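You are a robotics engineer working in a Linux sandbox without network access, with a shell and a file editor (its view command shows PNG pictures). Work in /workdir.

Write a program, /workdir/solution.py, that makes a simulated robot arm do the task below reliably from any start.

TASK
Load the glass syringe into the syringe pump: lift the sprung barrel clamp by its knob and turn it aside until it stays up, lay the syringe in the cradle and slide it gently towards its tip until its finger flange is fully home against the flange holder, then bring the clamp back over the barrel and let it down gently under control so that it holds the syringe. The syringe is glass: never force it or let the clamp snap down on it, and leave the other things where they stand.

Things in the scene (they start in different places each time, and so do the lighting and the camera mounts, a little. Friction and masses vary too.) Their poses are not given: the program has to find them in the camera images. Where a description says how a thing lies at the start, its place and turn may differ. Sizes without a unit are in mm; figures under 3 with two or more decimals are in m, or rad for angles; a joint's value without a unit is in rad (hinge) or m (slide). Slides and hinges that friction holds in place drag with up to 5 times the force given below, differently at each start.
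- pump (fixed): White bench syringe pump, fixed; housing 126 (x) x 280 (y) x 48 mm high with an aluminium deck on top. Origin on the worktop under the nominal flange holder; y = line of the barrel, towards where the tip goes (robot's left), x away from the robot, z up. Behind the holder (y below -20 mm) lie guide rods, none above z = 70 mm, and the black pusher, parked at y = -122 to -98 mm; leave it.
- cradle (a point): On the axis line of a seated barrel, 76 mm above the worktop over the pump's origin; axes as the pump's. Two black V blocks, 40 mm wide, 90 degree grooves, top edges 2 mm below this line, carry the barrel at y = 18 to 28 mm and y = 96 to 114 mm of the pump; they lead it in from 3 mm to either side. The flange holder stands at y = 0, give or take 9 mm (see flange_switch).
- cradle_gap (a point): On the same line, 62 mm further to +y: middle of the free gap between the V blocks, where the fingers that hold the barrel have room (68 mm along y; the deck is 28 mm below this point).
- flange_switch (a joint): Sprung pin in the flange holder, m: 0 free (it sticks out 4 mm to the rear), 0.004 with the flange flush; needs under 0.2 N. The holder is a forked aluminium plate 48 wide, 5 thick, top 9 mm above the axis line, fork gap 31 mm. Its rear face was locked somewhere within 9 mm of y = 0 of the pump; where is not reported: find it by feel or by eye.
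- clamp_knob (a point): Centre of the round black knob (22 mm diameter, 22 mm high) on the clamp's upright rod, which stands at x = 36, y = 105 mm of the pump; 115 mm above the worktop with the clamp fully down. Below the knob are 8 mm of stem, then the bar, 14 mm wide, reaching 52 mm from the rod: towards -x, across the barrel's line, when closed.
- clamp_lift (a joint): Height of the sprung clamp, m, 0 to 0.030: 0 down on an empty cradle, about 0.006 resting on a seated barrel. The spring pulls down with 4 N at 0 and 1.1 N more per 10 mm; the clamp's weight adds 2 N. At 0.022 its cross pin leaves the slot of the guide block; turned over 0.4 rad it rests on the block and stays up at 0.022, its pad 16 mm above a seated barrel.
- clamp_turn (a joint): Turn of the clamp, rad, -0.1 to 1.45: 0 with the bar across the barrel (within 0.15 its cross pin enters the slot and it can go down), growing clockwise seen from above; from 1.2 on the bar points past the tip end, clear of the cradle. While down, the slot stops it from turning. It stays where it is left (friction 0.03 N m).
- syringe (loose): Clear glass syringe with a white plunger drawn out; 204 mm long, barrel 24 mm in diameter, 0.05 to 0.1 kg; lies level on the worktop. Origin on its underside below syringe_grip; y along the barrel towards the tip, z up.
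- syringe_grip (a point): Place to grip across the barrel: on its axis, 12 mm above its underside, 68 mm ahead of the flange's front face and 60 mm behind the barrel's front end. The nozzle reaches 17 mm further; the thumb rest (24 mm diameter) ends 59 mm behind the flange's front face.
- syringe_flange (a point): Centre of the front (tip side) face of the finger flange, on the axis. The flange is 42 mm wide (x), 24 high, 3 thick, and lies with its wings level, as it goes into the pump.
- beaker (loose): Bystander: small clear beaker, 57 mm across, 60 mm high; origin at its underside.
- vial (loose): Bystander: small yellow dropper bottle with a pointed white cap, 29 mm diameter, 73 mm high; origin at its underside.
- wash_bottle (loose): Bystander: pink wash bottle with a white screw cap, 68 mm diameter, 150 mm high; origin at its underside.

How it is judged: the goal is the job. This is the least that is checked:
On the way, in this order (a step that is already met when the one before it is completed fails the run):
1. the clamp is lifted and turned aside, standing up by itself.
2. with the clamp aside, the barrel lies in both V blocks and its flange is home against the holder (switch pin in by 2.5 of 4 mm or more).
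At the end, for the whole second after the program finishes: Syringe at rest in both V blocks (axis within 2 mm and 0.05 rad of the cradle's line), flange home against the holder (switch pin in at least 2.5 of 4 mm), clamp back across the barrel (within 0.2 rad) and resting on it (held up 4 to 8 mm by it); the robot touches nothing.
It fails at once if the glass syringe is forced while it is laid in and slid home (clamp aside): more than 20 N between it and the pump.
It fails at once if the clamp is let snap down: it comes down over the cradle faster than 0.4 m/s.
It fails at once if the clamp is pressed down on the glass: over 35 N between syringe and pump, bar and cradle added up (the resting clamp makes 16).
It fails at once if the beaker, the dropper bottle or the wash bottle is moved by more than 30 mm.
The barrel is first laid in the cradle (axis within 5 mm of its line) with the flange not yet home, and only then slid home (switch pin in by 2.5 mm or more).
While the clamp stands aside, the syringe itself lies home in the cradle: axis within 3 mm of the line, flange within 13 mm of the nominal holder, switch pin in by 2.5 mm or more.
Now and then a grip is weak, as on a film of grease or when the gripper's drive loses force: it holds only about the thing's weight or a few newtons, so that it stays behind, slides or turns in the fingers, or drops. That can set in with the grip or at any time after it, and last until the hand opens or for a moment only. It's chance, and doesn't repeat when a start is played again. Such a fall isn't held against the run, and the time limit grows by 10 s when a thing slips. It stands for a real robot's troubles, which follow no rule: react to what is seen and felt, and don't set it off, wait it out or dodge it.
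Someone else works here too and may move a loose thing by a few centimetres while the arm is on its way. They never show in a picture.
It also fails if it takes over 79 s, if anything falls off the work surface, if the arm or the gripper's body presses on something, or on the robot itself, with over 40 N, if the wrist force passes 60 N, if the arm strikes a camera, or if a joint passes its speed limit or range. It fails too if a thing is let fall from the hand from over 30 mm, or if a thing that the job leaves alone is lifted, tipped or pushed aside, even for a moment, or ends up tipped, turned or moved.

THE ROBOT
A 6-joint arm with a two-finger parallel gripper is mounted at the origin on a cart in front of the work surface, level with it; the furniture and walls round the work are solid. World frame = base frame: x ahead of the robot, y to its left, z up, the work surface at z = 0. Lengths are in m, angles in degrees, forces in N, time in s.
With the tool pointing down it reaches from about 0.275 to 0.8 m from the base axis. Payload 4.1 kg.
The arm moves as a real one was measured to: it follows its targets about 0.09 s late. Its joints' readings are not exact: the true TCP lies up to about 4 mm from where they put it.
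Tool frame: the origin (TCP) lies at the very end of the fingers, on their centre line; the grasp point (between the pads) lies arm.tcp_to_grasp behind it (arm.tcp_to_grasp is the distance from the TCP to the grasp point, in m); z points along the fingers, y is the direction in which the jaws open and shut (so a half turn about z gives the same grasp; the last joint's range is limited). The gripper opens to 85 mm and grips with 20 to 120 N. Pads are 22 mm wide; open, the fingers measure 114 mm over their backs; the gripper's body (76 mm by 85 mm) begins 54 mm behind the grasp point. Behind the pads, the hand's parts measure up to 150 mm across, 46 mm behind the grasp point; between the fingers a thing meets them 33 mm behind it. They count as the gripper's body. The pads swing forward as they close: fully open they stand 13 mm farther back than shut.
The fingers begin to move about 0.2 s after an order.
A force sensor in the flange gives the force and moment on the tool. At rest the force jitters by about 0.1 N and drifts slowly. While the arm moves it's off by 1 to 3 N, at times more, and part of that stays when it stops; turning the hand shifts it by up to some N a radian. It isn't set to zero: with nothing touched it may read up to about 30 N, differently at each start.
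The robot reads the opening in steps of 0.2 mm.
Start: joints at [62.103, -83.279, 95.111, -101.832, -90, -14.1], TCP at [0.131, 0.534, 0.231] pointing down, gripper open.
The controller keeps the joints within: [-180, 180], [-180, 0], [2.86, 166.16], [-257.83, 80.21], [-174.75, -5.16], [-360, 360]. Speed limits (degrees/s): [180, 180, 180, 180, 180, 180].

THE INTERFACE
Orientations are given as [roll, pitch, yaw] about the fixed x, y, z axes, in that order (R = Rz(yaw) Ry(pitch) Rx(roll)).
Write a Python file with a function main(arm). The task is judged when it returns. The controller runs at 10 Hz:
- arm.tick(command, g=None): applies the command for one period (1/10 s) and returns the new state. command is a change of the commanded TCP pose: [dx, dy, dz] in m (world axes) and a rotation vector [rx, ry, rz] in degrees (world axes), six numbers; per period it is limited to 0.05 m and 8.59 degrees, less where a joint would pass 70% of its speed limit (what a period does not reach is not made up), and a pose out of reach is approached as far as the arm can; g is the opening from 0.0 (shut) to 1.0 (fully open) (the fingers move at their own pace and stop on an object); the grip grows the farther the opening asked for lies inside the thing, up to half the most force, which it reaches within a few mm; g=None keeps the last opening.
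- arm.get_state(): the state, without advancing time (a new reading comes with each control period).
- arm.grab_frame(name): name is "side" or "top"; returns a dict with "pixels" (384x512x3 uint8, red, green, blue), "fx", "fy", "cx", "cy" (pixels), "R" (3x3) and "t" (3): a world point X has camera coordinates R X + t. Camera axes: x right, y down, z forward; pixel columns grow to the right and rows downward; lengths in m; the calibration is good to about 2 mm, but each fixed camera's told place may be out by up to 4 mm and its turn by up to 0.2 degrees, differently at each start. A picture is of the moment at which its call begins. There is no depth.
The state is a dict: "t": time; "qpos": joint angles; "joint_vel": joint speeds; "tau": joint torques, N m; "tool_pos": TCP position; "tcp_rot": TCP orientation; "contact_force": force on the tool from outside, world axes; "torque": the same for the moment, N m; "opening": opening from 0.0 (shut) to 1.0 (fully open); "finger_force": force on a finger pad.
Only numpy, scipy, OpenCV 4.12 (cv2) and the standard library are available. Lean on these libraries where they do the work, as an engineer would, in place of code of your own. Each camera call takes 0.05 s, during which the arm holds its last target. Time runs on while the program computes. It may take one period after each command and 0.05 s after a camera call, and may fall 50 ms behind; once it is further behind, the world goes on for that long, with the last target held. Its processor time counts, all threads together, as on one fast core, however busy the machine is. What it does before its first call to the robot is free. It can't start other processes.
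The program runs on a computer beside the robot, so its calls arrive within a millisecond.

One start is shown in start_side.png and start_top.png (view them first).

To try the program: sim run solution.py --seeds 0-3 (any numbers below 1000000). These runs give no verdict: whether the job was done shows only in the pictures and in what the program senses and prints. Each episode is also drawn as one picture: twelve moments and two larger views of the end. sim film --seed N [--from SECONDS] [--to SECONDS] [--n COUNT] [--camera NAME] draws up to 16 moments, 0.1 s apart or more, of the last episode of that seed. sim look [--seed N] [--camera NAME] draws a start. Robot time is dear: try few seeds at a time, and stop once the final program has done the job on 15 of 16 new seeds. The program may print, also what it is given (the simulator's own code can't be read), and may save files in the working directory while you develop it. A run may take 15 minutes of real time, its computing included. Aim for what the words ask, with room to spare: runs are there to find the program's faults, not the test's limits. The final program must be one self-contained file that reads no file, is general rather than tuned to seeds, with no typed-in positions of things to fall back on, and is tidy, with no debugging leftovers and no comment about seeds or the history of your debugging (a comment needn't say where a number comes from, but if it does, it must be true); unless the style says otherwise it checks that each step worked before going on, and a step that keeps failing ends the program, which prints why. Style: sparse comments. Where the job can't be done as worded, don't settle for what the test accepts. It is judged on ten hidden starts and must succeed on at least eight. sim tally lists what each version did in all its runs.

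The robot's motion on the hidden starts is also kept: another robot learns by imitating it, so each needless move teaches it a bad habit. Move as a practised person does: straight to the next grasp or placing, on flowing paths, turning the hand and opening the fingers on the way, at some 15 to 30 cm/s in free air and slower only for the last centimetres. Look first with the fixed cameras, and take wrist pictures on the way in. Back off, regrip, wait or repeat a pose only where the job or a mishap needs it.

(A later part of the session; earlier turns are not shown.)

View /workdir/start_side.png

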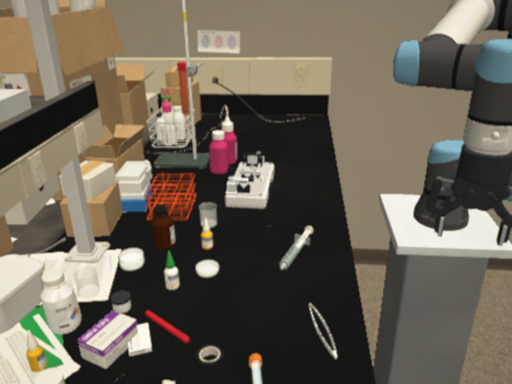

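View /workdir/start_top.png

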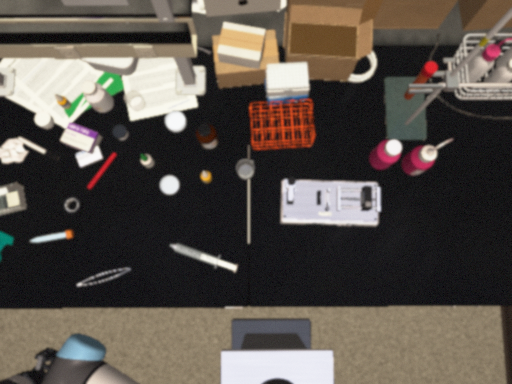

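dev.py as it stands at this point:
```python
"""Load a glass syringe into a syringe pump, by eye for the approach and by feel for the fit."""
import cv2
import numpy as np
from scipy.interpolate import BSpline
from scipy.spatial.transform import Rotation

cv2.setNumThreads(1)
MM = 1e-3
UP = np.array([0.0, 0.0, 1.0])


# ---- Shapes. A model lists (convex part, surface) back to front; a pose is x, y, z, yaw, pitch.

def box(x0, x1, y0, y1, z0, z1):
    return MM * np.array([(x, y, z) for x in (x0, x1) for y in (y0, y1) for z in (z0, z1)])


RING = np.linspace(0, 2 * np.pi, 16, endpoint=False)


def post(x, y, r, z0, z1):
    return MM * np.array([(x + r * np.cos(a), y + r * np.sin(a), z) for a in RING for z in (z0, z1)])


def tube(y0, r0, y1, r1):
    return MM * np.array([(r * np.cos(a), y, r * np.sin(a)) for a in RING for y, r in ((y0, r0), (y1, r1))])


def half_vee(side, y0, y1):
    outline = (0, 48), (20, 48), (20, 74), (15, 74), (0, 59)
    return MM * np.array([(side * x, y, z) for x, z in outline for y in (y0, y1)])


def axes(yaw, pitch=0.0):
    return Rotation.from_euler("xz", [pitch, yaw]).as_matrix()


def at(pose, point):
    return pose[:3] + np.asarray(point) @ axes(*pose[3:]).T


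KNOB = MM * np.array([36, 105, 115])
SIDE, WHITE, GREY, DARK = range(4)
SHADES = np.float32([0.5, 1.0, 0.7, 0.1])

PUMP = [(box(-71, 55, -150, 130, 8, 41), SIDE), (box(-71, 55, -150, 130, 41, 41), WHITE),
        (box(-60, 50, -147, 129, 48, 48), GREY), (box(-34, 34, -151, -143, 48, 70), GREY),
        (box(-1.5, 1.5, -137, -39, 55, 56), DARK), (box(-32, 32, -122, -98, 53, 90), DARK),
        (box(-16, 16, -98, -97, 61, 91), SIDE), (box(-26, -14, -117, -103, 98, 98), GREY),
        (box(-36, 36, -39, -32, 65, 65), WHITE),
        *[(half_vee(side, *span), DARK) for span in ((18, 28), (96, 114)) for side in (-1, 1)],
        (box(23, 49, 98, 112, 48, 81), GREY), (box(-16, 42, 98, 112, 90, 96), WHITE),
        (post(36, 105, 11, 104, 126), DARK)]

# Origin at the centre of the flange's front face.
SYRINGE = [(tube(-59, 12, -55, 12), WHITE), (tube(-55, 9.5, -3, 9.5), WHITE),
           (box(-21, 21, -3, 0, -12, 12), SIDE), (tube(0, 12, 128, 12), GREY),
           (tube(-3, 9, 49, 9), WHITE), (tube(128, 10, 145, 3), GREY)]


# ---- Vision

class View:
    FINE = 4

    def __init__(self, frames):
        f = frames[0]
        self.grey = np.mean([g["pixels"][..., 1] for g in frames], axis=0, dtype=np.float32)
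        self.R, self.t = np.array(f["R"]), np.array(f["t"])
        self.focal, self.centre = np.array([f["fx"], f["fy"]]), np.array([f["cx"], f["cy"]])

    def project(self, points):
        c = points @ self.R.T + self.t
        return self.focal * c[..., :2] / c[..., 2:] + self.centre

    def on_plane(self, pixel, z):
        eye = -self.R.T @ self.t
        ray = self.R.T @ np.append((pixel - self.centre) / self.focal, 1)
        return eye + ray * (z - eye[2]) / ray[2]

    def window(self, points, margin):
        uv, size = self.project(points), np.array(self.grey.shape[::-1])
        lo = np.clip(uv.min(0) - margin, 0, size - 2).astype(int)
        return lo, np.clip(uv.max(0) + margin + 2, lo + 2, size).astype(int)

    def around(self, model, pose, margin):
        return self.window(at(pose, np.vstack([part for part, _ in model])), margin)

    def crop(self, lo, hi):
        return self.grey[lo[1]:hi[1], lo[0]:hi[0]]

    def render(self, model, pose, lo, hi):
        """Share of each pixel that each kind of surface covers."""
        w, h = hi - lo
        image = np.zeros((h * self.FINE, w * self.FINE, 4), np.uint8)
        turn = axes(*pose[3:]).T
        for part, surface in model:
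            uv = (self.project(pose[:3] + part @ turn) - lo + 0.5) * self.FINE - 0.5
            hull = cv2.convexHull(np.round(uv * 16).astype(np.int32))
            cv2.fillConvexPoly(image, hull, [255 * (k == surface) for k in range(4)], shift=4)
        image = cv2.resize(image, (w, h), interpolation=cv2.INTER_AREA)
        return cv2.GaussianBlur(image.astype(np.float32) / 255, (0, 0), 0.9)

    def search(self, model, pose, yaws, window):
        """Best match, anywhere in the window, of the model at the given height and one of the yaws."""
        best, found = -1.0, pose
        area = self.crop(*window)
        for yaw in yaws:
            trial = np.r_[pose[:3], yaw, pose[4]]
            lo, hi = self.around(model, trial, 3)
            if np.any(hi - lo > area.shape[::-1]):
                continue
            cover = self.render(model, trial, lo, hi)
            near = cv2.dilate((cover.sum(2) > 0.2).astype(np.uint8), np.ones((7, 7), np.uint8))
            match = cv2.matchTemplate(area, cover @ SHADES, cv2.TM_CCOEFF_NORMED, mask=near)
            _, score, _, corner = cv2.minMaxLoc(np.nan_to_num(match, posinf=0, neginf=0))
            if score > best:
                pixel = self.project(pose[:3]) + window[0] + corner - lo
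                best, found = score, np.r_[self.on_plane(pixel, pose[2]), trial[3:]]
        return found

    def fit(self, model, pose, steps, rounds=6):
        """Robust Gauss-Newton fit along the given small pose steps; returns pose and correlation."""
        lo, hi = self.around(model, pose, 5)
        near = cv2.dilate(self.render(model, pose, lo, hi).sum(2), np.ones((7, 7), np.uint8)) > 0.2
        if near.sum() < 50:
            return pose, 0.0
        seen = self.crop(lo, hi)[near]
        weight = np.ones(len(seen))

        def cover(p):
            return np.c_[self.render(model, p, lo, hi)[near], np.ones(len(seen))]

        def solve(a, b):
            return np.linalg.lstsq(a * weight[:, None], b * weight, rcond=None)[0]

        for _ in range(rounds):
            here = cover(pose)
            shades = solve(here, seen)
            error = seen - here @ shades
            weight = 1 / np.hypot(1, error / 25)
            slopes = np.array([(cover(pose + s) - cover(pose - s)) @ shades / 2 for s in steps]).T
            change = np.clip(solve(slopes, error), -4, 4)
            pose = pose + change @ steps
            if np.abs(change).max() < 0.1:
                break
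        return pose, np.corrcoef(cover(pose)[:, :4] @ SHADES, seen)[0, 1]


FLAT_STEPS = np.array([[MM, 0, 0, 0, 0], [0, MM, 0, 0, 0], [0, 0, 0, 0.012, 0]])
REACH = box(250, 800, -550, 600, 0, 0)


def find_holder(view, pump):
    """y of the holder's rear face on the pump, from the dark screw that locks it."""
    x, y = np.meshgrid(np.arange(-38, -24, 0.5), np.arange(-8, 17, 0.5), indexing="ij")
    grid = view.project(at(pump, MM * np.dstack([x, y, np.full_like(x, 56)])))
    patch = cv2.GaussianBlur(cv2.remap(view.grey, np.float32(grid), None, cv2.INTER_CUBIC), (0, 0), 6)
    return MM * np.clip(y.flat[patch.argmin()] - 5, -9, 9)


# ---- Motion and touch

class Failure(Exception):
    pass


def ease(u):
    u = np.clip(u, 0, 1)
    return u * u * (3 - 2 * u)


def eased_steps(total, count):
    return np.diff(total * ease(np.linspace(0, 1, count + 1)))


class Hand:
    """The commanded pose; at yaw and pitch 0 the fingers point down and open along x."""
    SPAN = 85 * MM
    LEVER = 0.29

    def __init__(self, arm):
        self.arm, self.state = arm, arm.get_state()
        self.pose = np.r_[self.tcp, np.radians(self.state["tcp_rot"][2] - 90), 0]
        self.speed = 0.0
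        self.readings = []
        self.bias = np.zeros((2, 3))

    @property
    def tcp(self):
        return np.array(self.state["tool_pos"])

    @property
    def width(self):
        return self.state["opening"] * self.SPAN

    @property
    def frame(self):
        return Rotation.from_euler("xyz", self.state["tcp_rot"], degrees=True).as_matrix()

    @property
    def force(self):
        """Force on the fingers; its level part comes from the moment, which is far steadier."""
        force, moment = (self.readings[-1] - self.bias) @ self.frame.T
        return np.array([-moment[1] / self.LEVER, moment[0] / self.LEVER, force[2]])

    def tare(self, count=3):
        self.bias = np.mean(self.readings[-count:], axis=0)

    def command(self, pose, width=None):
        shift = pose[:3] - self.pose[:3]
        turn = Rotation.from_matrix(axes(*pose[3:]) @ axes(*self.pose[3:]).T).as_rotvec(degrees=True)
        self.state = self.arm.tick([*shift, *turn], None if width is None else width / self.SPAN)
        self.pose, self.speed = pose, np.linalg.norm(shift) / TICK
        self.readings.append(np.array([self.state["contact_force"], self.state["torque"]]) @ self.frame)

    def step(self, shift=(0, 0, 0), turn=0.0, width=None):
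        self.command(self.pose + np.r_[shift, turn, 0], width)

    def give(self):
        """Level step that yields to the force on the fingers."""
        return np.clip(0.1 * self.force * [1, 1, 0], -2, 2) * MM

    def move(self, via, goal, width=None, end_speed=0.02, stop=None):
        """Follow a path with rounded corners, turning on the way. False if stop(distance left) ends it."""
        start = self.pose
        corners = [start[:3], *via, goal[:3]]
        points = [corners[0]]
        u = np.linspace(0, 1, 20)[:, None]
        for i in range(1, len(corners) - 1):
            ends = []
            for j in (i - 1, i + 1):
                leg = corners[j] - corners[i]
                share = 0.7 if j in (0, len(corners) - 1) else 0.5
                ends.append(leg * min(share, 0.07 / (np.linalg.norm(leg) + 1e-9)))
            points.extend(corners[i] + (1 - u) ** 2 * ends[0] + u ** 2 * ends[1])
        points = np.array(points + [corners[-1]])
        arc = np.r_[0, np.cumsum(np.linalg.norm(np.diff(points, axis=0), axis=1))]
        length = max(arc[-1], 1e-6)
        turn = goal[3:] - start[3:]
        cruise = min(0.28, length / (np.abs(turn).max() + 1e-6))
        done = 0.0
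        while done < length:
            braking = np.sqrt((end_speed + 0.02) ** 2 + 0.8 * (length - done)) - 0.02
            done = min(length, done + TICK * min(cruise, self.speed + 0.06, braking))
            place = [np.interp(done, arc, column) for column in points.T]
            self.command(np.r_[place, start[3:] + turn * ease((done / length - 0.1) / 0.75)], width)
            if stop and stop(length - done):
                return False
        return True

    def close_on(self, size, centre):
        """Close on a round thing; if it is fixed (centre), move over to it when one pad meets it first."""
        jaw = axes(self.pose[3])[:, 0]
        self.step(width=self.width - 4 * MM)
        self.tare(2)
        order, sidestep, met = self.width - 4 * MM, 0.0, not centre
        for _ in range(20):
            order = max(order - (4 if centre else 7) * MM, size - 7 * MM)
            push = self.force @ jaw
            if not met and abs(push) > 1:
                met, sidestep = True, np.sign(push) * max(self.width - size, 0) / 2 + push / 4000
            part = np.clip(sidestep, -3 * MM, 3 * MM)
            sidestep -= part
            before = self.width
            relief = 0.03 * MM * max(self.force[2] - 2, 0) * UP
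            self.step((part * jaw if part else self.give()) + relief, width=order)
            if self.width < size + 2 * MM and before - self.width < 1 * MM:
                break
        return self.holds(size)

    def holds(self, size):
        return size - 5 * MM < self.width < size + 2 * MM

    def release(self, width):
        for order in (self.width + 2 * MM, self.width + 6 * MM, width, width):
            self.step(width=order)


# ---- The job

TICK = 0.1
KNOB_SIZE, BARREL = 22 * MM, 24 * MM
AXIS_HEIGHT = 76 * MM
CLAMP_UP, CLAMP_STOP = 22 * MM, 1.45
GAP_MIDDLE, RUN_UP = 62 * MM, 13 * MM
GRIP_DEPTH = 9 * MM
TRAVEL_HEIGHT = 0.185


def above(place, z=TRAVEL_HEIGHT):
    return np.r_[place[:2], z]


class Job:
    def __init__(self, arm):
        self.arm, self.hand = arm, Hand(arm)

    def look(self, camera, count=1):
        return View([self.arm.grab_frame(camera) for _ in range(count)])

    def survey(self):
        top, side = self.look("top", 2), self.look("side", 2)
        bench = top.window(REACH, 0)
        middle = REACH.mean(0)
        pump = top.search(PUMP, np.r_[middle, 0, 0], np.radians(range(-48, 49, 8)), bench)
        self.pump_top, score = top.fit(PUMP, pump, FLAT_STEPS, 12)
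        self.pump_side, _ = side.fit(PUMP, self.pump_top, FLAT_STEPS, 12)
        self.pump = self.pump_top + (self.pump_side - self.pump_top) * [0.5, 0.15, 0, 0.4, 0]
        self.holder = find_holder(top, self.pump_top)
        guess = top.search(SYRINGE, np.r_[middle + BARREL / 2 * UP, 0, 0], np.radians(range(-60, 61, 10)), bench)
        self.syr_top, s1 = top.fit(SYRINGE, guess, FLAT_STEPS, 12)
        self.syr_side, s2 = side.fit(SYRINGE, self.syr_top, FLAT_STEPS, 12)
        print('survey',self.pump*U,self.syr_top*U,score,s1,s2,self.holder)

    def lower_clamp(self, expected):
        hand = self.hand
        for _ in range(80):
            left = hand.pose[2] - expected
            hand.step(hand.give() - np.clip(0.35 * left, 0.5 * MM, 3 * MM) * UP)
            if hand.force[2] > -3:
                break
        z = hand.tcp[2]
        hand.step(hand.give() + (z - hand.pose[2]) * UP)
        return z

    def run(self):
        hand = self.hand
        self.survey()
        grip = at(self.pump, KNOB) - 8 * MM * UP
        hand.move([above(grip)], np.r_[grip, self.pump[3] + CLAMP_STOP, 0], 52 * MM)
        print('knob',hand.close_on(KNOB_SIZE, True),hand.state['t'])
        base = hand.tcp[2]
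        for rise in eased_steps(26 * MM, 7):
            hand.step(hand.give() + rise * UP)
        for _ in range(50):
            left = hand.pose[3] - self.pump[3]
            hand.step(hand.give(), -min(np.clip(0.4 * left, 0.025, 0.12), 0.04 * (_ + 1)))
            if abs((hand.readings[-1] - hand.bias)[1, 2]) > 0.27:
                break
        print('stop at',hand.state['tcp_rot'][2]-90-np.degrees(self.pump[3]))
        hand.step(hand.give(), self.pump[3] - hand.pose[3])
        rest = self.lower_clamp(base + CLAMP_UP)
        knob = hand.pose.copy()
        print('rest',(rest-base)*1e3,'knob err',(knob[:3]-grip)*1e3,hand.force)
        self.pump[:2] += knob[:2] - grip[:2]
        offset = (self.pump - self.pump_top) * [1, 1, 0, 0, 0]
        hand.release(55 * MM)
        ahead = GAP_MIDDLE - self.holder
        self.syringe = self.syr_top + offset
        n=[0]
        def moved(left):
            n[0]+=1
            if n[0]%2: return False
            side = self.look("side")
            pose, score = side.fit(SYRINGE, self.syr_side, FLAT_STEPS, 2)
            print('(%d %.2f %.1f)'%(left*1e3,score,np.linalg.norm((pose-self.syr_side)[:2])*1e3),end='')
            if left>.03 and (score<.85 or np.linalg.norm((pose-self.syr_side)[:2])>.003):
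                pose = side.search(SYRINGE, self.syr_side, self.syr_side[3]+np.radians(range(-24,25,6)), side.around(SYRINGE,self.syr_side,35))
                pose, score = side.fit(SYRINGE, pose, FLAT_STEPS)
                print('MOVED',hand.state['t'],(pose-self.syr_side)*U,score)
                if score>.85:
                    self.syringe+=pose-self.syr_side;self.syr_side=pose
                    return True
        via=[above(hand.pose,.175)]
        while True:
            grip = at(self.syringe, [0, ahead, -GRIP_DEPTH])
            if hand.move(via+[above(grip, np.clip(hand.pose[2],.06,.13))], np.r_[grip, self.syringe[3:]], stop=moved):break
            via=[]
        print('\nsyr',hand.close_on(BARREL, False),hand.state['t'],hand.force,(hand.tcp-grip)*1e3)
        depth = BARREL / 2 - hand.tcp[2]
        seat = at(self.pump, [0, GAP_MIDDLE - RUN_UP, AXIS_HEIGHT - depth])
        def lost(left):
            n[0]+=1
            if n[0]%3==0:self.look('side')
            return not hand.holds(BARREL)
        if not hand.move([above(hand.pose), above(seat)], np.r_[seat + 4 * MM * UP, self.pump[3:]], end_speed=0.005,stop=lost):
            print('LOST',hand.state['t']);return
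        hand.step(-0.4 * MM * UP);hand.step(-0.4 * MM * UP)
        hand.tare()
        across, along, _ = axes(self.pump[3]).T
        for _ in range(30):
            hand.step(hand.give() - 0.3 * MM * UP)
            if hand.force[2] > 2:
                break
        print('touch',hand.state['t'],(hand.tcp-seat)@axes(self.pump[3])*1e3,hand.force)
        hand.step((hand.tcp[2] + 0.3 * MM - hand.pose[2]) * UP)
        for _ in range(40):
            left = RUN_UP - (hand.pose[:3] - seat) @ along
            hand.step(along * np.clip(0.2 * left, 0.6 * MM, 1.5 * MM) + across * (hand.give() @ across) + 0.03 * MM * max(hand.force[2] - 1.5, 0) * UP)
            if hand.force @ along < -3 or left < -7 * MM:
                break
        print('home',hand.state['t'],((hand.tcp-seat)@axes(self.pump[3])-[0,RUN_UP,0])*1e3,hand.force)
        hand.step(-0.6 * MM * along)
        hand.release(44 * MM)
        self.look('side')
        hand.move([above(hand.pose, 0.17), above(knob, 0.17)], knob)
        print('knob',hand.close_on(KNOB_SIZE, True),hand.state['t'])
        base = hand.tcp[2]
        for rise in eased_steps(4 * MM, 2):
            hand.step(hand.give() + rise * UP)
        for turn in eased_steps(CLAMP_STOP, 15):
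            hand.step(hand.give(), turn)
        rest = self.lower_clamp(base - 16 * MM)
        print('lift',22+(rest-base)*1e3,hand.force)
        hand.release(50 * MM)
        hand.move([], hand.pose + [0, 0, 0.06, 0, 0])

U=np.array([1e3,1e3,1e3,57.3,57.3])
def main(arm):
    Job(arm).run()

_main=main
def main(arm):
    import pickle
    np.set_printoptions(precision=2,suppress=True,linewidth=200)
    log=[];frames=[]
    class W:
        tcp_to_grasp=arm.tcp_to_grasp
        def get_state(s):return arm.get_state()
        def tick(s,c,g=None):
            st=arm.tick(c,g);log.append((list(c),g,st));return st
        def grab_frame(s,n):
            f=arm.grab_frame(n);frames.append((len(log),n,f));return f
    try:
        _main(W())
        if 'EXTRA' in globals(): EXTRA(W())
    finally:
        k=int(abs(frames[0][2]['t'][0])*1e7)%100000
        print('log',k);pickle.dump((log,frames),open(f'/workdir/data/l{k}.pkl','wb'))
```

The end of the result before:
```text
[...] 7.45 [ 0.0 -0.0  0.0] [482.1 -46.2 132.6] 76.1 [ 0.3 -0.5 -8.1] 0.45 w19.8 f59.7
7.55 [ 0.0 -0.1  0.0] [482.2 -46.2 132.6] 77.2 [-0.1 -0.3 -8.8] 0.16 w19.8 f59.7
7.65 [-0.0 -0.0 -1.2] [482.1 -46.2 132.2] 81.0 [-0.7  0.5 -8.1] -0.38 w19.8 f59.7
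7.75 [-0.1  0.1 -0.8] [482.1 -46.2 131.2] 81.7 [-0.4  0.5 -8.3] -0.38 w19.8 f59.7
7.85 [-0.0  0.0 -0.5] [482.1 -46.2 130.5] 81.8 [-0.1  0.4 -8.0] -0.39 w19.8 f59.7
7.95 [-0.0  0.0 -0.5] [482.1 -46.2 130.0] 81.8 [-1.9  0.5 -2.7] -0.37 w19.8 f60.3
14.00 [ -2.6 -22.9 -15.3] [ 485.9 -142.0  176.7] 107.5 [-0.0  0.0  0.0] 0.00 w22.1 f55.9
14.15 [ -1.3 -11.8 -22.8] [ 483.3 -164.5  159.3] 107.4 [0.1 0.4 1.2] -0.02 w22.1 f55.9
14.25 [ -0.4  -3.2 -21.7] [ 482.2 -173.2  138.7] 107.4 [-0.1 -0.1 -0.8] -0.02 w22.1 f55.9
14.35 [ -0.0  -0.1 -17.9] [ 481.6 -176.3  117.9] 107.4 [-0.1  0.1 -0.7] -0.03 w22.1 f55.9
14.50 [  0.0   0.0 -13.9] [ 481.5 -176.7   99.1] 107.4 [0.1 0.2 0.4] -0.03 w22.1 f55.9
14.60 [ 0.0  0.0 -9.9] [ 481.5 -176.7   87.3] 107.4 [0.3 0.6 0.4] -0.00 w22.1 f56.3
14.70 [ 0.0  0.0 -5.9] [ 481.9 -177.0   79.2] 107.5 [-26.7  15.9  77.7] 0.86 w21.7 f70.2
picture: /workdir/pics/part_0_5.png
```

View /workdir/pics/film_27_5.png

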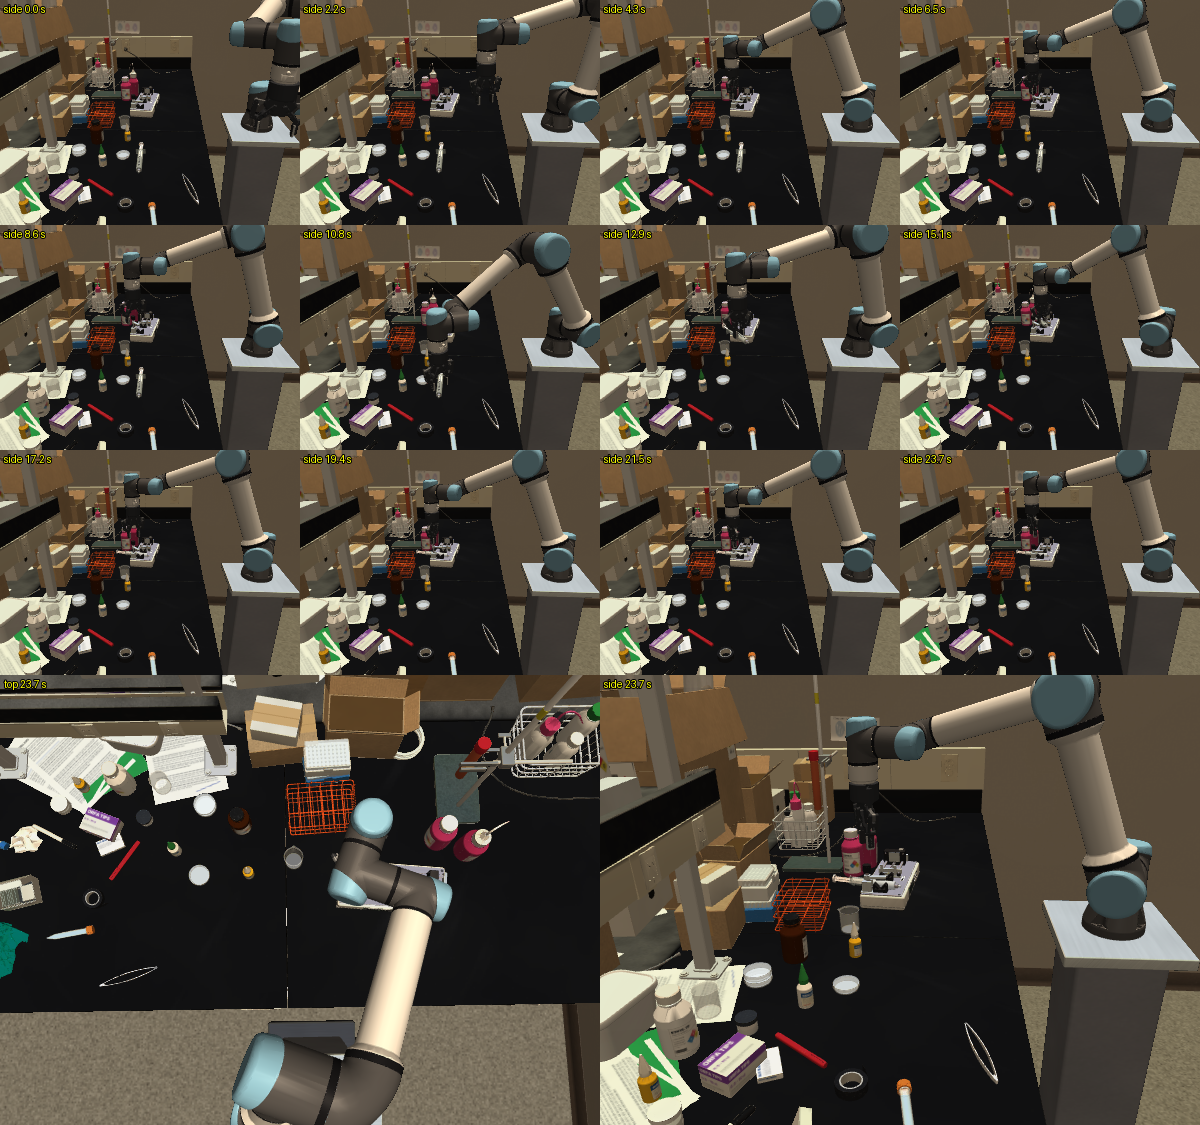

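```bash
cd /workdir; python3 - <<'E'
import pickle,glob
for f in glob.glob('data/l*.pkl'):
    log,_=pickle.load(open(f,'rb'))
    print([(round(log[i][1]*85,2),round(log[i+1][2]['finger_force'],1)) for i in range(120,len(log)-1) if log[i][1] and 23.2<log[i][1]*85<24.3 and log[i][2]['finger_force']>30],end=' ')
E
cat > solution.py <<'E'
"""Load a glass syringe into a syringe pump: by eye for the approach, by feel for the fit."""
import cv2
import numpy as np
from scipy.optimize import minimize
from scipy.spatial.transform import Rotation

cv2.setNumThreads(1)

MM = 1e-3
TICK = 0.1
UP = np.array([0.0, 0.0, 1.0])

KNOB = MM * np.array([36, 105, 115])
KNOB_SIZE, BARREL = 22 * MM, 24 * MM
AXIS_HEIGHT = 76 * MM
CLAMP_UP, CLAMP_ON_BARREL = 22 * MM, 6 * MM
OPEN_STOP, SHUT_STOP = 1.45, -0.1

HOME_GRIP_Y = 58 * MM  # fingers' place along the pump with the flange home
RUN_UP = 13 * MM  # the flange is laid this far behind the holder
GRIP_DEPTH = 9 * MM  # fingertips below the middle of what they hold
LIGHT_GRIP = 4.0
TRAVEL_HEIGHT = 0.185


class Failure(Exception):
    """Ends the job."""


class Mishap(Exception):
    """Ends one try at a step."""


# ---- Shapes. A model lists (convex part, surface) back to front; a pose is x, y, z, yaw, pitch.

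RING = np.linspace(0, 2 * np.pi, 16, endpoint=False)
DIM, WHITE, GREY, DARK = range(4)
SHADES = np.float32([0.5, 1.0, 0.7, 0.1])


def box(x0, x1, y0, y1, z0, z1):
    return MM * np.array([(x, y, z) for x in (x0, x1) for y in (y0, y1) for z in (z0, z1)])


def post(x, y, r, z0, z1):
    return MM * np.array([(x + r * np.cos(a), y + r * np.sin(a), z) for a in RING for z in (z0, z1)])


def tube(y0, r0, y1, r1):
    return MM * np.array([(r * np.cos(a), y, r * np.sin(a)) for a in RING for y, r in ((y0, r0), (y1, r1))])


def half_vee(side, y0, y1):
    outline = (0, 48), (20, 48), (20, 74), (15, 74), (0, 59)
    return MM * np.array([(side * x, y, z) for x, z in outline for y in (y0, y1)])


def axes(yaw, pitch=0.0):
    return Rotation.from_euler("xz", [pitch, yaw]).as_matrix()


def at(pose, point):
    return pose[:3] + np.asarray(point) @ axes(*pose[3:]).T


def within(pose, point):
    return (point[:3] - pose[:3]) @ axes(*pose[3:])


def above(place, z=TRAVEL_HEIGHT):
    return np.r_[place[:2], z]


def syringe_through(point, ahead, yaw, pitch):
    """Pose of a syringe whose axis passes through point, this far ahead of the flange."""
    return np.r_[point - ahead * axes(yaw, pitch)[:, 1], yaw, pitch]


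PUMP = [(box(-71, 55, -150, 130, 8, 41), DIM), (box(-71, 55, -150, 130, 41, 41), WHITE),
        (box(-60, 50, -147, 129, 48, 48), GREY), (box(-34, 34, -151, -143, 48, 70), GREY),
        (box(-1.5, 1.5, -137, -39, 55, 56), DARK), (box(-32, 32, -122, -98, 53, 90), DARK),
        (box(-16, 16, -98, -97, 61, 91), DIM), (box(-26, -14, -117, -103, 98, 98), GREY),
        (box(-36, 36, -39, -32, 65, 65), WHITE),
        *[(half_vee(side, *span), DARK) for span in ((18, 28), (96, 114)) for side in (-1, 1)],
        (box(23, 49, 98, 112, 48, 81), GREY), (box(-16, 42, 98, 112, 90, 96), WHITE),
        (post(36, 105, 11, 104, 126), DARK)]

# Origin at the centre of the flange's front face.
SYRINGE = [(tube(-59, 12, -55, 12), WHITE), (tube(-55, 9.5, -3, 9.5), WHITE),
           (box(-21, 21, -3, 0, -12, 12), DIM), (tube(0, 12, 128, 12), GREY),
           (tube(-3, 9, 49, 9), WHITE), (tube(128, 10, 145, 3), GREY)]
SYRINGE_FRONT = [(tube(75, 12, 128, 12), GREY), SYRINGE[-1]]
SYRINGE_MIDDLE = 43 * MM

REACH = box(250, 800, -550, 600, 0, 0)
FLAT_STEPS = np.array([[MM, 0, 0, 0, 0], [0, MM, 0, 0, 0], [0, 0, 0, 0.012, 0]])


E
sed -n '/^# ---- Vision/,/return pose, np.corrcoef/p' vis.py >> solution.py
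cat >> solution.py <<'E'

    def evidence(self, model, pose, before):
        """How much better an earlier view explains this one with (part of) a syringe drawn over it."""
        lo, hi = self.around(model, pose, 2)
        cover = self.render(model, pose, lo, hi)
        seen, behind = self.crop(lo, hi), before.crop(lo, hi)
        opacity = cover @ np.float32([0.5, 1.0, 0.8, 1.0])
        drawn = (1 - opacity) * behind + before.white * (cover @ SHADES)
        without = np.minimum(np.abs(seen - behind), np.abs(seen - before.black))
        return float(np.sum(opacity * (without - np.abs(seen - drawn))))

    def learn_shades(self, syringe):
        """Note the grey levels of syringe and bench, and paint the syringe out."""
        lo, hi = self.around(SYRINGE, syringe, 4)
        shade, seen = self.render(SYRINGE, syringe, lo, hi) @ SHADES, self.crop(lo, hi)
        self.black = np.median(seen[shade < 0.01])
        self.white = np.median(seen[shade > 0.6] / shade[shade > 0.6])
        seen[shade > 0.01] = self.black


def find_holder(view, pump):
    """y of the holder's rear face on the pump, from the dark screw beside it."""
    x, y = np.meshgrid(np.arange(-38, -24, 0.5), np.arange(-8, 17, 0.5), indexing="ij")
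    grid = view.project(at(pump, MM * np.dstack([x, y, np.full_like(x, 56)])))
    patch = cv2.GaussianBlur(cv2.remap(view.grey, np.float32(grid), None, cv2.INTER_CUBIC), (0, 0), 6)
    return MM * np.clip(y.flat[patch.argmin()] - 5.5, -9, 9)


def find_flat(view, model, z, degrees):
    start = np.r_[REACH.mean(0) + z * UP, 0, 0]
    return view.fit(model, view.search(model, start, np.radians(degrees), view.window(REACH, 0)), FLAT_STEPS, 12)


def find_on_bench(view):
    for degrees in (range(-50, 51, 10), range(-180, 180, 10)):
        pose, score = find_flat(view, SYRINGE, BARREL / 2, degrees)
        if score > 0.95:
            break
    return pose if score > 0.88 else None


def find_on_pump(views, befores, pumps):
    """Pose of a syringe that has fallen on the pump; the arguments are (top, side) pairs."""
    def score(pose, cameras=(0, 1)):
        return sum(views[i].evidence(SYRINGE, pose + (pumps[i] - pumps[0]) * [1, 1, 0, 0, 0], befores[i])
                   for i in cameras)

    def refine(pose, steps, cameras, calls):
        simplex = np.vstack([np.zeros(len(steps)), np.eye(len(steps))])
        best = minimize(lambda u: -score(pose + u @ steps, cameras), simplex[0], method="Nelder-Mead",
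                        options={"initial_simplex": simplex, "maxfev": calls})
        return pose + best.x @ steps

    trials = [syringe_through(at(pumps[0], [x * MM, y * MM, AXIS_HEIGHT]), SYRINGE_MIDDLE, pumps[0][3] + yaw, 0)
              for x in range(-84, 85, 12) for y in range(-20, 181, 25) for yaw in np.arange(-0.6, 0.61, 0.2)]
    trials.sort(key=lambda pose: -score(pose, [0]))
    flat = max((refine(pose, 8 * FLAT_STEPS, [0], 50) for pose in trials[:5]), key=lambda pose: score(pose, [0]))
    pixel = views[0].project(at(flat, [0, SYRINGE_MIDDLE, 0]))
    pose = max((syringe_through(views[0].on_plane(pixel, z * MM), SYRINGE_MIDDLE, flat[3], pitch)
                for z in range(12, 125, 8) for pitch in np.arange(-0.6, 0.61, 0.1)), key=score)
    pose = refine(pose, np.diag([4 * MM, 4 * MM, 4 * MM, 0.04, 0.05]), (0, 1), 200)
    return pose if score(pose) > 40 * befores[0].white else None


# ---- Motion and touch

def ease(u):
    u = np.clip(u, 0, 1)
    return u * u * (3 - 2 * u)


def eased_steps(total, count):
    return np.diff(total * ease(np.linspace(0, 1, count + 1)))


def rounded(corners, radius=0.07):
    points, u = [corners[0]], np.linspace(0, 1, 20)[:, None]
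    for i in range(1, len(corners) - 1):
        cuts = []
        for j in (i - 1, i + 1):
            leg = corners[j] - corners[i]
            share = 0.7 if j in (0, len(corners) - 1) else 0.5
            cuts.append(leg * min(share, radius / (np.linalg.norm(leg) + 1e-9)))
        points.extend(corners[i] + (1 - u) ** 2 * cuts[0] + u ** 2 * cuts[1])
    return np.array(points + [corners[-1]])


class Hand:
    """Keeps the commanded pose; at yaw and pitch 0 the fingers point down and open along x."""
    SPAN = 85 * MM
    LEVER = 0.29  # wrist moment per newton of sideways force on the pads

    def __init__(self, arm):
        self.arm, self.state = arm, arm.get_state()
        self.pose = np.r_[self.tcp, np.radians(self.state["tcp_rot"][2] - 90), 0]
        self.order = self.SPAN
        self.speed = 0.0
        self.readings = []
        self.bias = np.zeros((2, 3))

    @property
    def tcp(self):
        return np.array(self.state["tool_pos"])

    @property
    def width(self):
        return self.state["opening"] * self.SPAN

    @property
    def frame(self):
        return Rotation.from_euler("xyz", self.state["tcp_rot"], degrees=True).as_matrix()

    @property
    def force(self):
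        """Force on the fingers; its level part comes from the moment, which is far steadier."""
        force, moment = (self.readings[-1] - self.bias) @ self.frame.T
        return np.array([-moment[1] / self.LEVER, moment[0] / self.LEVER, force[2]])

    def jump(self, count):
        """Upward force and twist, against the last few readings: free of the drift that turning causes."""
        return ((self.readings[-1] - np.median(self.readings[-count - 1:-1], axis=0)) @ self.frame.T)[:, 2]

    def tare(self):
        self.bias = np.mean(self.readings[-2:], axis=0)

    def command(self, pose, width=None):
        if width is not None:
            self.order = width
        shift = pose[:3] - self.pose[:3]
        turn = Rotation.from_matrix(axes(*pose[3:]) @ axes(*self.pose[3:]).T).as_rotvec(degrees=True)
        self.state = self.arm.tick([*shift, *turn], min(self.order / self.SPAN, 1.0))
        self.pose, self.speed = pose, np.linalg.norm(shift) / TICK
        self.readings.append(np.array([self.state["contact_force"], self.state["torque"]]) @ self.frame)

    def step(self, shift=(0, 0, 0), turn=0.0, width=None):
        self.command(self.pose + np.r_[shift, np.clip(turn, -0.14, 0.14), 0], width)

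    def give(self):
        """Level step that yields to the force on the fingers."""
        return np.clip(0.1 * self.force * [1, 1, 0], -2, 2) * MM

    def move(self, via, goal, width=None, end_speed=0.02, stop=None):
        """Follow a rounded path, turning on the way. False if stop(distance left) cuts it short."""
        start = self.pose
        points = rounded([start[:3], *via, goal[:3]])
        arc = np.r_[0, np.cumsum(np.linalg.norm(np.diff(points, axis=0), axis=1))]
        length = max(arc[-1], 1e-6)
        turn = goal[3:] - start[3:]
        cruise = min(0.28, 0.7 * length / (np.linalg.norm(turn) + 1e-6))
        done = 0.0
        while done < length:
            braking = np.sqrt((end_speed + 0.02) ** 2 + 0.8 * (length - done)) - 0.02
            done = min(length, done + TICK * min(cruise, self.speed + 0.06, braking))
            place = [np.interp(done, arc, column) for column in points.T]
            self.command(np.r_[place, start[3:] + turn * ease((done / length - 0.1) / 0.75)], width)
            if stop and stop(length - done):
                return False
        if np.linalg.norm(self.tcp - goal[:3]) > 20 * MM or self.frame[:, 1] @ axes(*goal[3:])[:, 0] < 0.998:
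            raise Failure("the arm did not get to where it was sent")
        return True

    def sink(self, z, pace, limit):
        self.step()
        self.tare()
        while self.pose[2] > z + 1e-6 and self.force[2] < limit:
            self.step(self.give() - min(pace, self.pose[2] - z) * UP)

    def close_on(self, size, centre):
        """Close on a round thing; with centre, move over to it when one pad meets it first."""
        jaw = axes(self.pose[3])[:, 0]
        pace = (4 if centre else 7) * MM
        self.step(width=self.width - pace)
        self.tare()
        sidestep = 0.0
        for _ in range(14):
            push, before = self.force @ jaw, self.width
            if centre and abs(push) > 1:
                centre, sidestep = False, np.sign(push) * max(before - size, 0) / 2 + 0.2 * MM * push
            part = np.clip(sidestep, -3 * MM, 3 * MM)
            sidestep -= part
            relief = 0.03 * MM * max(self.force[2] - 2, 0) * UP
            self.step((part * jaw if part else self.give()) + relief, width=max(self.order - pace, size - 7 * MM))
            if self.width < size + 2 * MM and before - self.width < 1.6 * MM:
                break
        return self.holds(size)

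    def holds(self, size):
        return size - 5 * MM < self.width < size + 1 * MM

    def light_order(self):
        """Opening that brings the grip nearer to one in which the glass slides before it is forced."""
        if self.order < BARREL - 1.5 * MM:
            return BARREL - 0.35 * MM
        excess = self.state["finger_force"] - LIGHT_GRIP
        return max(self.order + (0.02 * MM * excess if excess < 15 else 0), BARREL - 1.4 * MM)

    def release(self, width):
        for order in (self.width + 2 * MM, self.width + 6 * MM, width, width):
            self.step(width=order)


# ---- The job

def persist(step, tries):
    for _ in range(tries):
        try:
            return step()
        except Mishap as mishap:
            reason = str(mishap)
            print("Mishap:", reason)
    raise Failure(f"gave up after {tries} tries: {reason}")


class Job:
    def __init__(self, arm):
        self.arm, self.hand = arm, Hand(arm)
        self.lookout = self.hand.pose
        self.top, self.side = self.look("top", 2), self.look("side", 2)

        self.pump_top, score = find_flat(self.top, PUMP, 0, range(-48, 49, 8))
        if score < 0.8:
            raise Failure("the pump is not to be seen")
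        self.pump_side, _ = self.side.fit(PUMP, self.pump_top, FLAT_STEPS, 12)
        self.pump = self.pump_top + (self.pump_side - self.pump_top) * [0.5, 0.1, 0, 0.4, 0]
        self.holder = find_holder(self.top, self.pump_top)
        self.ahead = HOME_GRIP_Y - self.holder

        pose = find_on_bench(self.top)
        if pose is None:
            raise Failure("the syringe is not to be seen")
        self.note_on_bench(pose, self.side)
        self.top.learn_shades(self.syringe_top)
        self.side.learn_shades(self.syringe_side)
        self.free_spot = self.syringe_top, self.syringe_side
        self.syringe_known, self.clamp_raised, self.clamp_at_stop = True, False, False

    def look(self, camera, count=1):
        return View([self.arm.grab_frame(camera) for _ in range(count)])

    def run(self):
        persist(self.open_clamp, 4)
        persist(self.load_syringe, 4)
        persist(self.close_clamp, 3)

    def clear(self, z=0.17):
        """Waypoints that take the fingers straight up to where they are above everything on the pump."""
        return [above(self.hand.pose, z)] if self.hand.pose[2] < z - 5 * MM else []

    def withdraw(self):
        for place in self.clear():
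            self.hand.move([], np.r_[place, self.hand.pose[3:]])

    # -- The clamp

    def lift_knob(self, yaw, width):
        """Lift the clamp clear of its guide block; returns the hand's height for a clamp that is fully down."""
        hand = self.hand
        lift = CLAMP_UP if self.clamp_raised else 0
        grip = at(self.pump, KNOB) + (lift - GRIP_DEPTH + MM) * UP
        hand.move(self.clear() + [above(grip, 0.175)], np.r_[grip, self.pump[3] + yaw, 0], width)
        if not hand.close_on(KNOB_SIZE, centre=True):
            # A knob caught by the pads' edges pushes the hand away from itself.
            edge = axes(hand.pose[3])[:, 1]
            self.pump[:3] -= edge * np.clip(10 * (hand.pose[:3] - grip) @ edge, -7 * MM, 7 * MM)
            self.clamp_raised = self.clamp_at_stop
            self.let_go("the fingers missed the knob")
        floor = hand.tcp[2] - lift
        for rise in eased_steps(CLAMP_UP + 4 * MM - lift, 3 if lift else 7):
            hand.step(hand.give() + rise * UP)
        if hand.force[2] > -5 or not hand.holds(KNOB_SIZE):
            self.let_go("the knob stayed behind")
        return floor

    def let_go(self, reason):
        self.hand.release(52 * MM)
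        raise Mishap(reason)

    def turn_knob(self, angle, to_stop):
        """Turn the raised clamp by the angle, or until its stop is felt at about that angle."""
        hand, way, turned = self.hand, np.sign(angle), 0.0
        limit, pace = abs(angle) + 0.3 * to_stop, 0.0
        while turned < limit - 1e-6:
            pace = min(pace + 0.04, np.clip(0.5 * (abs(angle) - turned), 0.025, 0.12), limit - turned)
            hand.step(hand.give(), way * pace)
            turned += pace
            unloaded, twist = hand.jump(3)
            if unloaded > 5 or not hand.holds(KNOB_SIZE):
                self.let_go("the knob slipped while it was turned")
            self.clamp_raised = self.clamp_raised or turned > 0.2
            if -way * twist > 0.25:
                hand.step(hand.give(), -way * 0.04)
                return True
        return False

    def lower_knob(self, floor, expected):
        """Let the clamp down until something else takes its load; returns its lift there."""
        hand = self.hand
        while hand.pose[2] > floor + expected - 4 * MM:
            left = hand.pose[2] - floor - expected
            hand.step(hand.give() - np.clip(0.35 * left, 0.5 * MM, 2.5 * MM) * UP)
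            if hand.jump(5)[0] > 4:
                break
        hand.step(hand.give() + (hand.tcp[2] - hand.pose[2]) * UP)
        return hand.pose[2] - floor

    def open_clamp(self):
        floor = self.lift_knob(OPEN_STOP, 52 * MM)
        at_stop = self.turn_knob(-OPEN_STOP, to_stop=True)
        lift = self.lower_knob(floor, CLAMP_UP if self.clamp_raised else 0)
        if not at_stop or abs(lift - CLAMP_UP) > 2 * MM:
            self.let_go("the clamp is not standing aside")
        self.clamp_at_stop = True
        # Turning has centred the hand on the rod, which places the pump better than the cameras can.
        self.pump[:2] += (self.hand.pose[:3] - at(self.pump, KNOB))[:2]
        self.hand.release(55 * MM)

    def close_clamp(self):
        self.clamp_raised = True
        floor = self.lift_knob(0, 44 * MM)
        known, self.clamp_at_stop = self.clamp_at_stop, False
        if self.turn_knob(OPEN_STOP, to_stop=not known):
            self.turn_knob(SHUT_STOP, to_stop=False)
        lift = self.lower_knob(floor, CLAMP_ON_BARREL)
        if lift > CLAMP_UP - 3 * MM:
            self.let_go("the clamp did not enter its slot")
        self.hand.release(44 * MM)
        if abs(lift - CLAMP_ON_BARREL) > 2 * MM:
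            raise Failure(f"the clamp's load left the hand at {lift / MM:.1f} mm, not at a seated barrel's height")
        print(f"Done: the clamp rests on the barrel, {lift / MM:.1f} mm up.")

    # -- Keeping track of the syringe

    @property
    def syringe(self):
        return self.syringe_top + (self.pump - self.pump_top) * [1, 1, 0, 0, 0]

    def note_on_bench(self, pose, side):
        guess = pose + (self.pump_side - self.pump_top) * [1, 1, 0, 0, 0]
        self.syringe_top, self.syringe_side = pose, side.fit(SYRINGE, guess, FLAT_STEPS, 12)[0]

    def glance(self):
        """Follow the syringe on the bench with the side camera; returns how well it is seen."""
        view, last = self.look("side"), self.syringe_side
        pose, score = view.fit(SYRINGE, last, FLAT_STEPS, 3)
        if score < 0.88:
            yaws = last[3] + np.radians(range(-24, 25, 6))
            other, better = view.fit(SYRINGE, view.search(SYRINGE, last, yaws, view.around(SYRINGE, last, 35)),
                                     FLAT_STEPS)
            if better > score:
                pose, score = other, better
        if score > 0.85 and np.any(np.abs(pose - last) > [2.5 * MM, 2.5 * MM, 1, 0.03, 1]):
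            self.syringe_top, self.syringe_side = self.syringe_top + pose - last, pose
        return score

    def find_again(self):
        hand = self.hand
        over_bench = hand.pose[2] < 50 * MM
        if over_bench:
            hand.move([], np.r_[above(hand.pose, 60 * MM), hand.pose[3:]], 55 * MM)
        if self.syringe_top[2] < BARREL and self.glance() > 0.9:
            return
        hand.move(self.clear(TRAVEL_HEIGHT), self.lookout, 55 * MM)
        views = self.look("top", 2), self.look("side", 2)
        pose = find_on_bench(views[0])
        if pose is not None:
            self.note_on_bench(pose, views[1])
            return
        self.syringe_top = find_on_pump(views, (self.top, self.side), (self.pump_top, self.pump_side))
        if self.syringe_top is None:
            raise Failure("the syringe is nowhere to be seen")
        self.syringe_side = None

    def tilt_in_hand(self, depth):
        view = self.look("side")
        grip = self.hand.tcp + depth * UP + (self.pump_side - self.pump)[:3]
        return max(np.radians(range(-60, 61, 3)), key=lambda pitch: view.evidence(
            SYRINGE_FRONT, syringe_through(grip, self.ahead, self.hand.pose[3], pitch), self.side))

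    # -- Handling the syringe

    def grip_pose(self):
        return np.r_[at(self.syringe, [0, self.ahead, -GRIP_DEPTH]), self.syringe[3:]]

    def load_syringe(self):
        if not self.syringe_known:
            self.find_again()
        self.syringe_known = False
        if self.syringe_side is None:
            self.take_off_pump()
        self.pick_up()
        self.lay(self.carry())
        self.slide_home()

    def pick_up(self):
        hand = self.hand
        marks = []

        def moved(left):
            if not marks or left > marks[0]:
                return False
            marks[:] = [mark for mark in marks if mark < left]
            if self.glance() < 0.4:
                raise Mishap("the syringe is not where it was")
            return not np.allclose(self.grip_pose(), grip)

        self.glance()
        via = self.clear(0.175) if np.linalg.norm((hand.pose - self.grip_pose())[:2]) > 0.1 else []
        while True:
            grip, marks = self.grip_pose(), [0.16, 0.1, 0.045]
            if hand.move(via + [above(grip, np.clip(hand.pose[2], 0.06, 0.14))], grip, 55 * MM, stop=moved):
                break
            via = []
        if not hand.close_on(BARREL, centre=False):
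            self.let_go("the fingers missed the barrel")

    def take_off_pump(self):
        hand, grip = self.hand, self.grip_pose()
        hand.move([above(grip, TRAVEL_HEIGHT + 0.03)], grip + np.r_[25 * MM * UP, 0, 0], 42 * MM)
        hand.sink(grip[2], 1.2 * MM, 5)
        if not hand.close_on(BARREL, centre=True):
            self.let_go("the fingers missed the fallen syringe")
        self.set_down(0.15)
        self.find_again()
        if self.syringe_side is None:
            raise Mishap("the syringe is still on the pump")

    def set_down(self, tilt):
        """Put the syringe back where it was first found; the bench levels it."""
        hand = self.hand
        self.syringe_top, self.syringe_side = self.free_spot
        spot = self.grip_pose()
        hang = 10 * MM + 0.125 * abs(np.sin(tilt))
        far = np.linalg.norm((hand.pose - spot)[:2]) > 0.05
        via = self.clear(TRAVEL_HEIGHT + hang / 2) + [above(spot, TRAVEL_HEIGHT + hang / 2)] if far else []
        hand.move(via, spot + np.r_[hang * UP, 0, 0])
        hand.sink(spot[2] + 10 * MM, 4 * MM, 20)
        hand.sink(spot[2], 1 * MM, 10)
        hand.release(55 * MM)

    def carry(self):
        """Bring the syringe to just over the cradle; returns the hand's height for a seated barrel."""
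        hand = self.hand
        depth = BARREL / 2 - hand.tcp[2]
        seat = at(self.pump, [0, HOME_GRIP_Y - RUN_UP, AXIS_HEIGHT - depth + 1.2 * MM])
        tilts = []

        def slipped(left):
            if not hand.holds(BARREL):
                raise Mishap("the syringe slipped out of the fingers")
            if hand.tcp[2] > 0.06 and not tilts or left < 0.11 and len(tilts) == 1:
                tilts.append(self.tilt_in_hand(depth))
                return abs(tilts[-1]) > 0.17
            if left < 12 * MM:
                hand.order = hand.light_order()
            return False

        goal = np.r_[seat + 9 * MM * UP, self.pump[3:]]
        if not hand.move([above(hand.pose), above(seat)], goal, end_speed=0.01, stop=slipped):
            self.set_down(tilts[-1])
            raise Mishap("the syringe turned in the fingers")
        return seat[2]

    def lay(self, seat):
        hand = self.hand
        hand.step(-2 * MM * UP, width=hand.light_order())
        hand.tare()
        first_touch = None
        while hand.pose[2] > seat - 3 * MM:
            pace = np.clip(0.3 * (hand.pose[2] - seat), 0.3 * MM, 1.5 * MM)
            hand.step(hand.give() - pace * UP, width=hand.light_order())
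            left = hand.tcp[2] - seat
            if hand.force[2] > 13:
                hand.step(2 * MM * UP)
                self.let_go("something is in the barrel's way")
            if hand.force[2] > 2:
                first_touch = left if first_touch is None else first_touch
                if left < (1.5 * MM if first_touch < 1.5 * MM else 0):
                    break
        hand.step((max(hand.tcp[2], seat - 1.5 * MM) + 0.2 * MM - hand.pose[2]) * UP)
        if first_touch is None or first_touch > 1.5 * MM:
            print("The barrel shifted in the fingers; taking a new grip in the cradle.")
            self.regrip()

    def regrip(self):
        hand = self.hand
        hand.release(36 * MM)
        hand.move([], np.r_[at(self.pump, [0, HOME_GRIP_Y - RUN_UP, hand.pose[2]]), self.pump[3:]])
        for order in (31 * MM, 27 * MM, 25 * MM):
            hand.step(width=order)
        hand.tare()
        hand.step(width=BARREL - 0.35 * MM)
        for _ in range(4):
            hand.step(hand.give(), width=hand.light_order())
        if hand.state["finger_force"] < 1:
            self.let_go("the barrel is not in the cradle")

    def slide_home(self):
        hand = self.hand
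        across, along, _ = axes(self.pump[3]).T
        for again in range(3):
            if again:
                print("The holder was not felt; taking a new grip.")
                self.regrip()
            left, drags = RUN_UP, []
            while left > -7 * MM:
                relief = 0.03 * MM * max(hand.force[2] - 1.5, 0) * UP
                hand.step(along * np.clip(0.2 * left, 0.6 * MM, 1.5 * MM) + across * (hand.give() @ across) + relief)
                left = HOME_GRIP_Y - within(self.pump, hand.pose)[1]
                if hand.force @ along < -2.8 and hand.force[2] < 3:
                    hand.step(along * ((hand.tcp - hand.pose[:3]) @ along))
                    hand.release(44 * MM)
                    print(f"The flange is home, {-left / MM:+.1f} mm from where the holder was seen.")
                    return
        self.let_go("the flange did not come home")


def main(arm):
    job = None
    try:
        job = Job(arm)
        job.run()
    except Failure as failure:
        print("Stopped:", failure)
    if job:
        job.withdraw()
E
sed -i 's/left, drags = RUN_UP, \[\]/left = RUN_UP/; s/if self.syringe_top\[2\] < BARREL and self.glance/if self.syringe_side is not None and self.glance/' solution.py
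cat > trace.py <<'E'

U=np.array([1e3,1e3,1e3,57.3,57.3])
def _tr(name,fmt):
    o=getattr(Job,name)
    def w(s,*a,**k):
        global JOB; JOB=s
        n=len(s.hand.readings);r=o(s,*a,**k)
        pk=np.abs(np.array(s.hand.readings[n-1:])-s.hand.bias).max(0)[0]
        print(' %s@%.1f'%(name,s.hand.state['t']),fmt(s,r,a,pk),end=';');return r
    setattr(Job,name,w)
_tr('tilt_in_hand',lambda s,r,a,pk:round(np.degrees(r)))
_tr('lay',lambda s,r,a,pk:(round((s.hand.tcp[2]-a[0])*1e3,1).item(),pk,round(s.hand.state['finger_force'],1)))
_tr('slide_home',lambda s,r,a,pk:pk)
_tr('open_clamp',lambda s,r,a,pk:((s.pump-s.pump_top)[:2]*1e3,(s.pump-s.pump_side)[:2]*1e3))
_tr('find_again',lambda s,r,a,pk:(within(s.pump,s.syringe)*1e3,(s.syringe-s.pump)[3:]*57.3,s.syringe_side is None))
E
mv trace.py trc.py
cat > inj.py <<'E'

_sh=Job.slide_home
def sh(s):
    _sh(s); s.regrip(); h=s.hand; al=axes(s.pump[3])[:,1];p=h.tcp
    print('recheck')
    for i in range(10): h.step(al*.0004);print('%.1f:%.1f'%((h.tcp-p)@al*1e3,h.force@al),end=' ')
    h.step(-al*.001);print('press')
    for i in range(4): h.step(-UP*.0008);print('%.1f:%.1f'%((h.tcp-p)[2]*1e3,h.force[2]),end=' ')
    h.release(.044)
Job.slide_home=sh
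E
cat solution.py trc.py inj.py harness.py > dev.py; sim run dev.py --seeds 5,10,13
```

```text
[(23.65, 58.8)] [(23.65, 58.8)] [(23.65, 58.8)] [(23.65, 58.7)] [(23.65, 58.7)] [(23.65, 58.8)] [(23.65, 58.8)] [(23.65, 58.8)] [] [(23.65, 61.0)] [(23.65, 58.8)] [(23.65, 58.8)] [(23.65, 58.8)] [(23.65, 58.8)] seed 5: ran (29.37 s, 0.27 s of it while the program computed)
  peaks (forces smoothed over 0.04 s; joint_speed as a share of its limit): {'wrist_N': 12.75, 'joint_speed': 0.52}
  printed:
     open_clamp@8.6 (array([ 4.11, -1.6 ]), array([ 2.9 , -6.89])); tilt_in_hand@12.7 6; tilt_in_hand@14.7 6; lay@16.6 (0.3, array([0.58, 2.16, 4.57]), 4.0);The flange is home, +0.1 mm from where the holder was seen.
     slide_home@18.4 [3.55 1.3  2.76];recheck
    0.2:-0.2 0.5:-0.2 0.8:-1.3 1.0:-3.4 1.1:-5.7 1.2:-7.6 1.4:-7.7 1.8:-8.0 2.2:-8.4 2.6:-8.3 press
    -0.1:3.5 -0.6:5.6 -1.6:6.0 -2.5:6.1 Done: the clamp rests on the barrel, 5.9 mm up.
    log 29424
seed 10: ran (28.75 s, 0.25 s of it while the program computed)
  peaks (forces smoothed over 0.04 s; joint_speed as a share of its limit): {'wrist_N': 14.65, 'joint_speed': 0.56}
  printed:
     open_clamp@8.7 (array([ 3.66, -3.07]), array([  2.05, -13.46])); tilt_in_hand@12.4 3; tilt_in_hand@14.2 3; lay@16.1 (0.4, array([0.55, 2.27, 4.78]), 4.0);The flange is home, -0.5 mm from where the holder was seen.
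     slide_home@17.8 [7.11 1.72 3.27];recheck
    0.2:-0.2 0.5:-0.2 0.8:-1.1 1.0:-3.9 1.1:-6.4 1.2:-8.0 1.6:-7.9 1.9:-8.0 2.4:-7.9 2.7:-7.9 press
    -0.1:1.0 -0.7:5.9 -1.4:10.4 -2.1:10.1 Done: the clamp rests on the barrel, 5.6 mm up.
    log 88855
seed 13: ran (27.9 s, 0.3 s of it while the program computed)
  peaks (forces smoothed over 0.04 s; joint_speed as a share of its limit): {'wrist_N': 14.97, 'joint_speed': 0.61}; upsets: ['syringe was moved 32 mm at 2.0 s']
  printed:
     open_clamp@7.7 (array([-2.81, -3.49]), array([4.77, 1.75])); tilt_in_hand@11.3 3; tilt_in_hand@12.8 0; lay@14.7 (0.0, array([0.6 , 2.05, 4.85]), 4.0);The flange is home, +1.9 mm from where the holder was seen.
     slide_home@16.8 [4.93 1.42 2.8 ];recheck
    0.1:-0.1 0.5:-0.1 0.7:-3.0 0.8:-5.7 0.9:-8.4 1.1:-8.5 1.5:-8.7 1.9:-8.7 2.3:-9.3 2.7:-9.4 press
    -0.1:3.1 -0.7:5.8 -1.7:5.7 -2.5:8.4 Done: the clamp rests on the barrel, 5.5 mm up.
    log 32209
seed 5 drawn, picture: /workdir/pics/film_30_5.png
seed 10 drawn, picture: /workdir/pics/film_30_10.png
seed 13 drawn, picture: /workdir/pics/film_30_13.png
3 run
```

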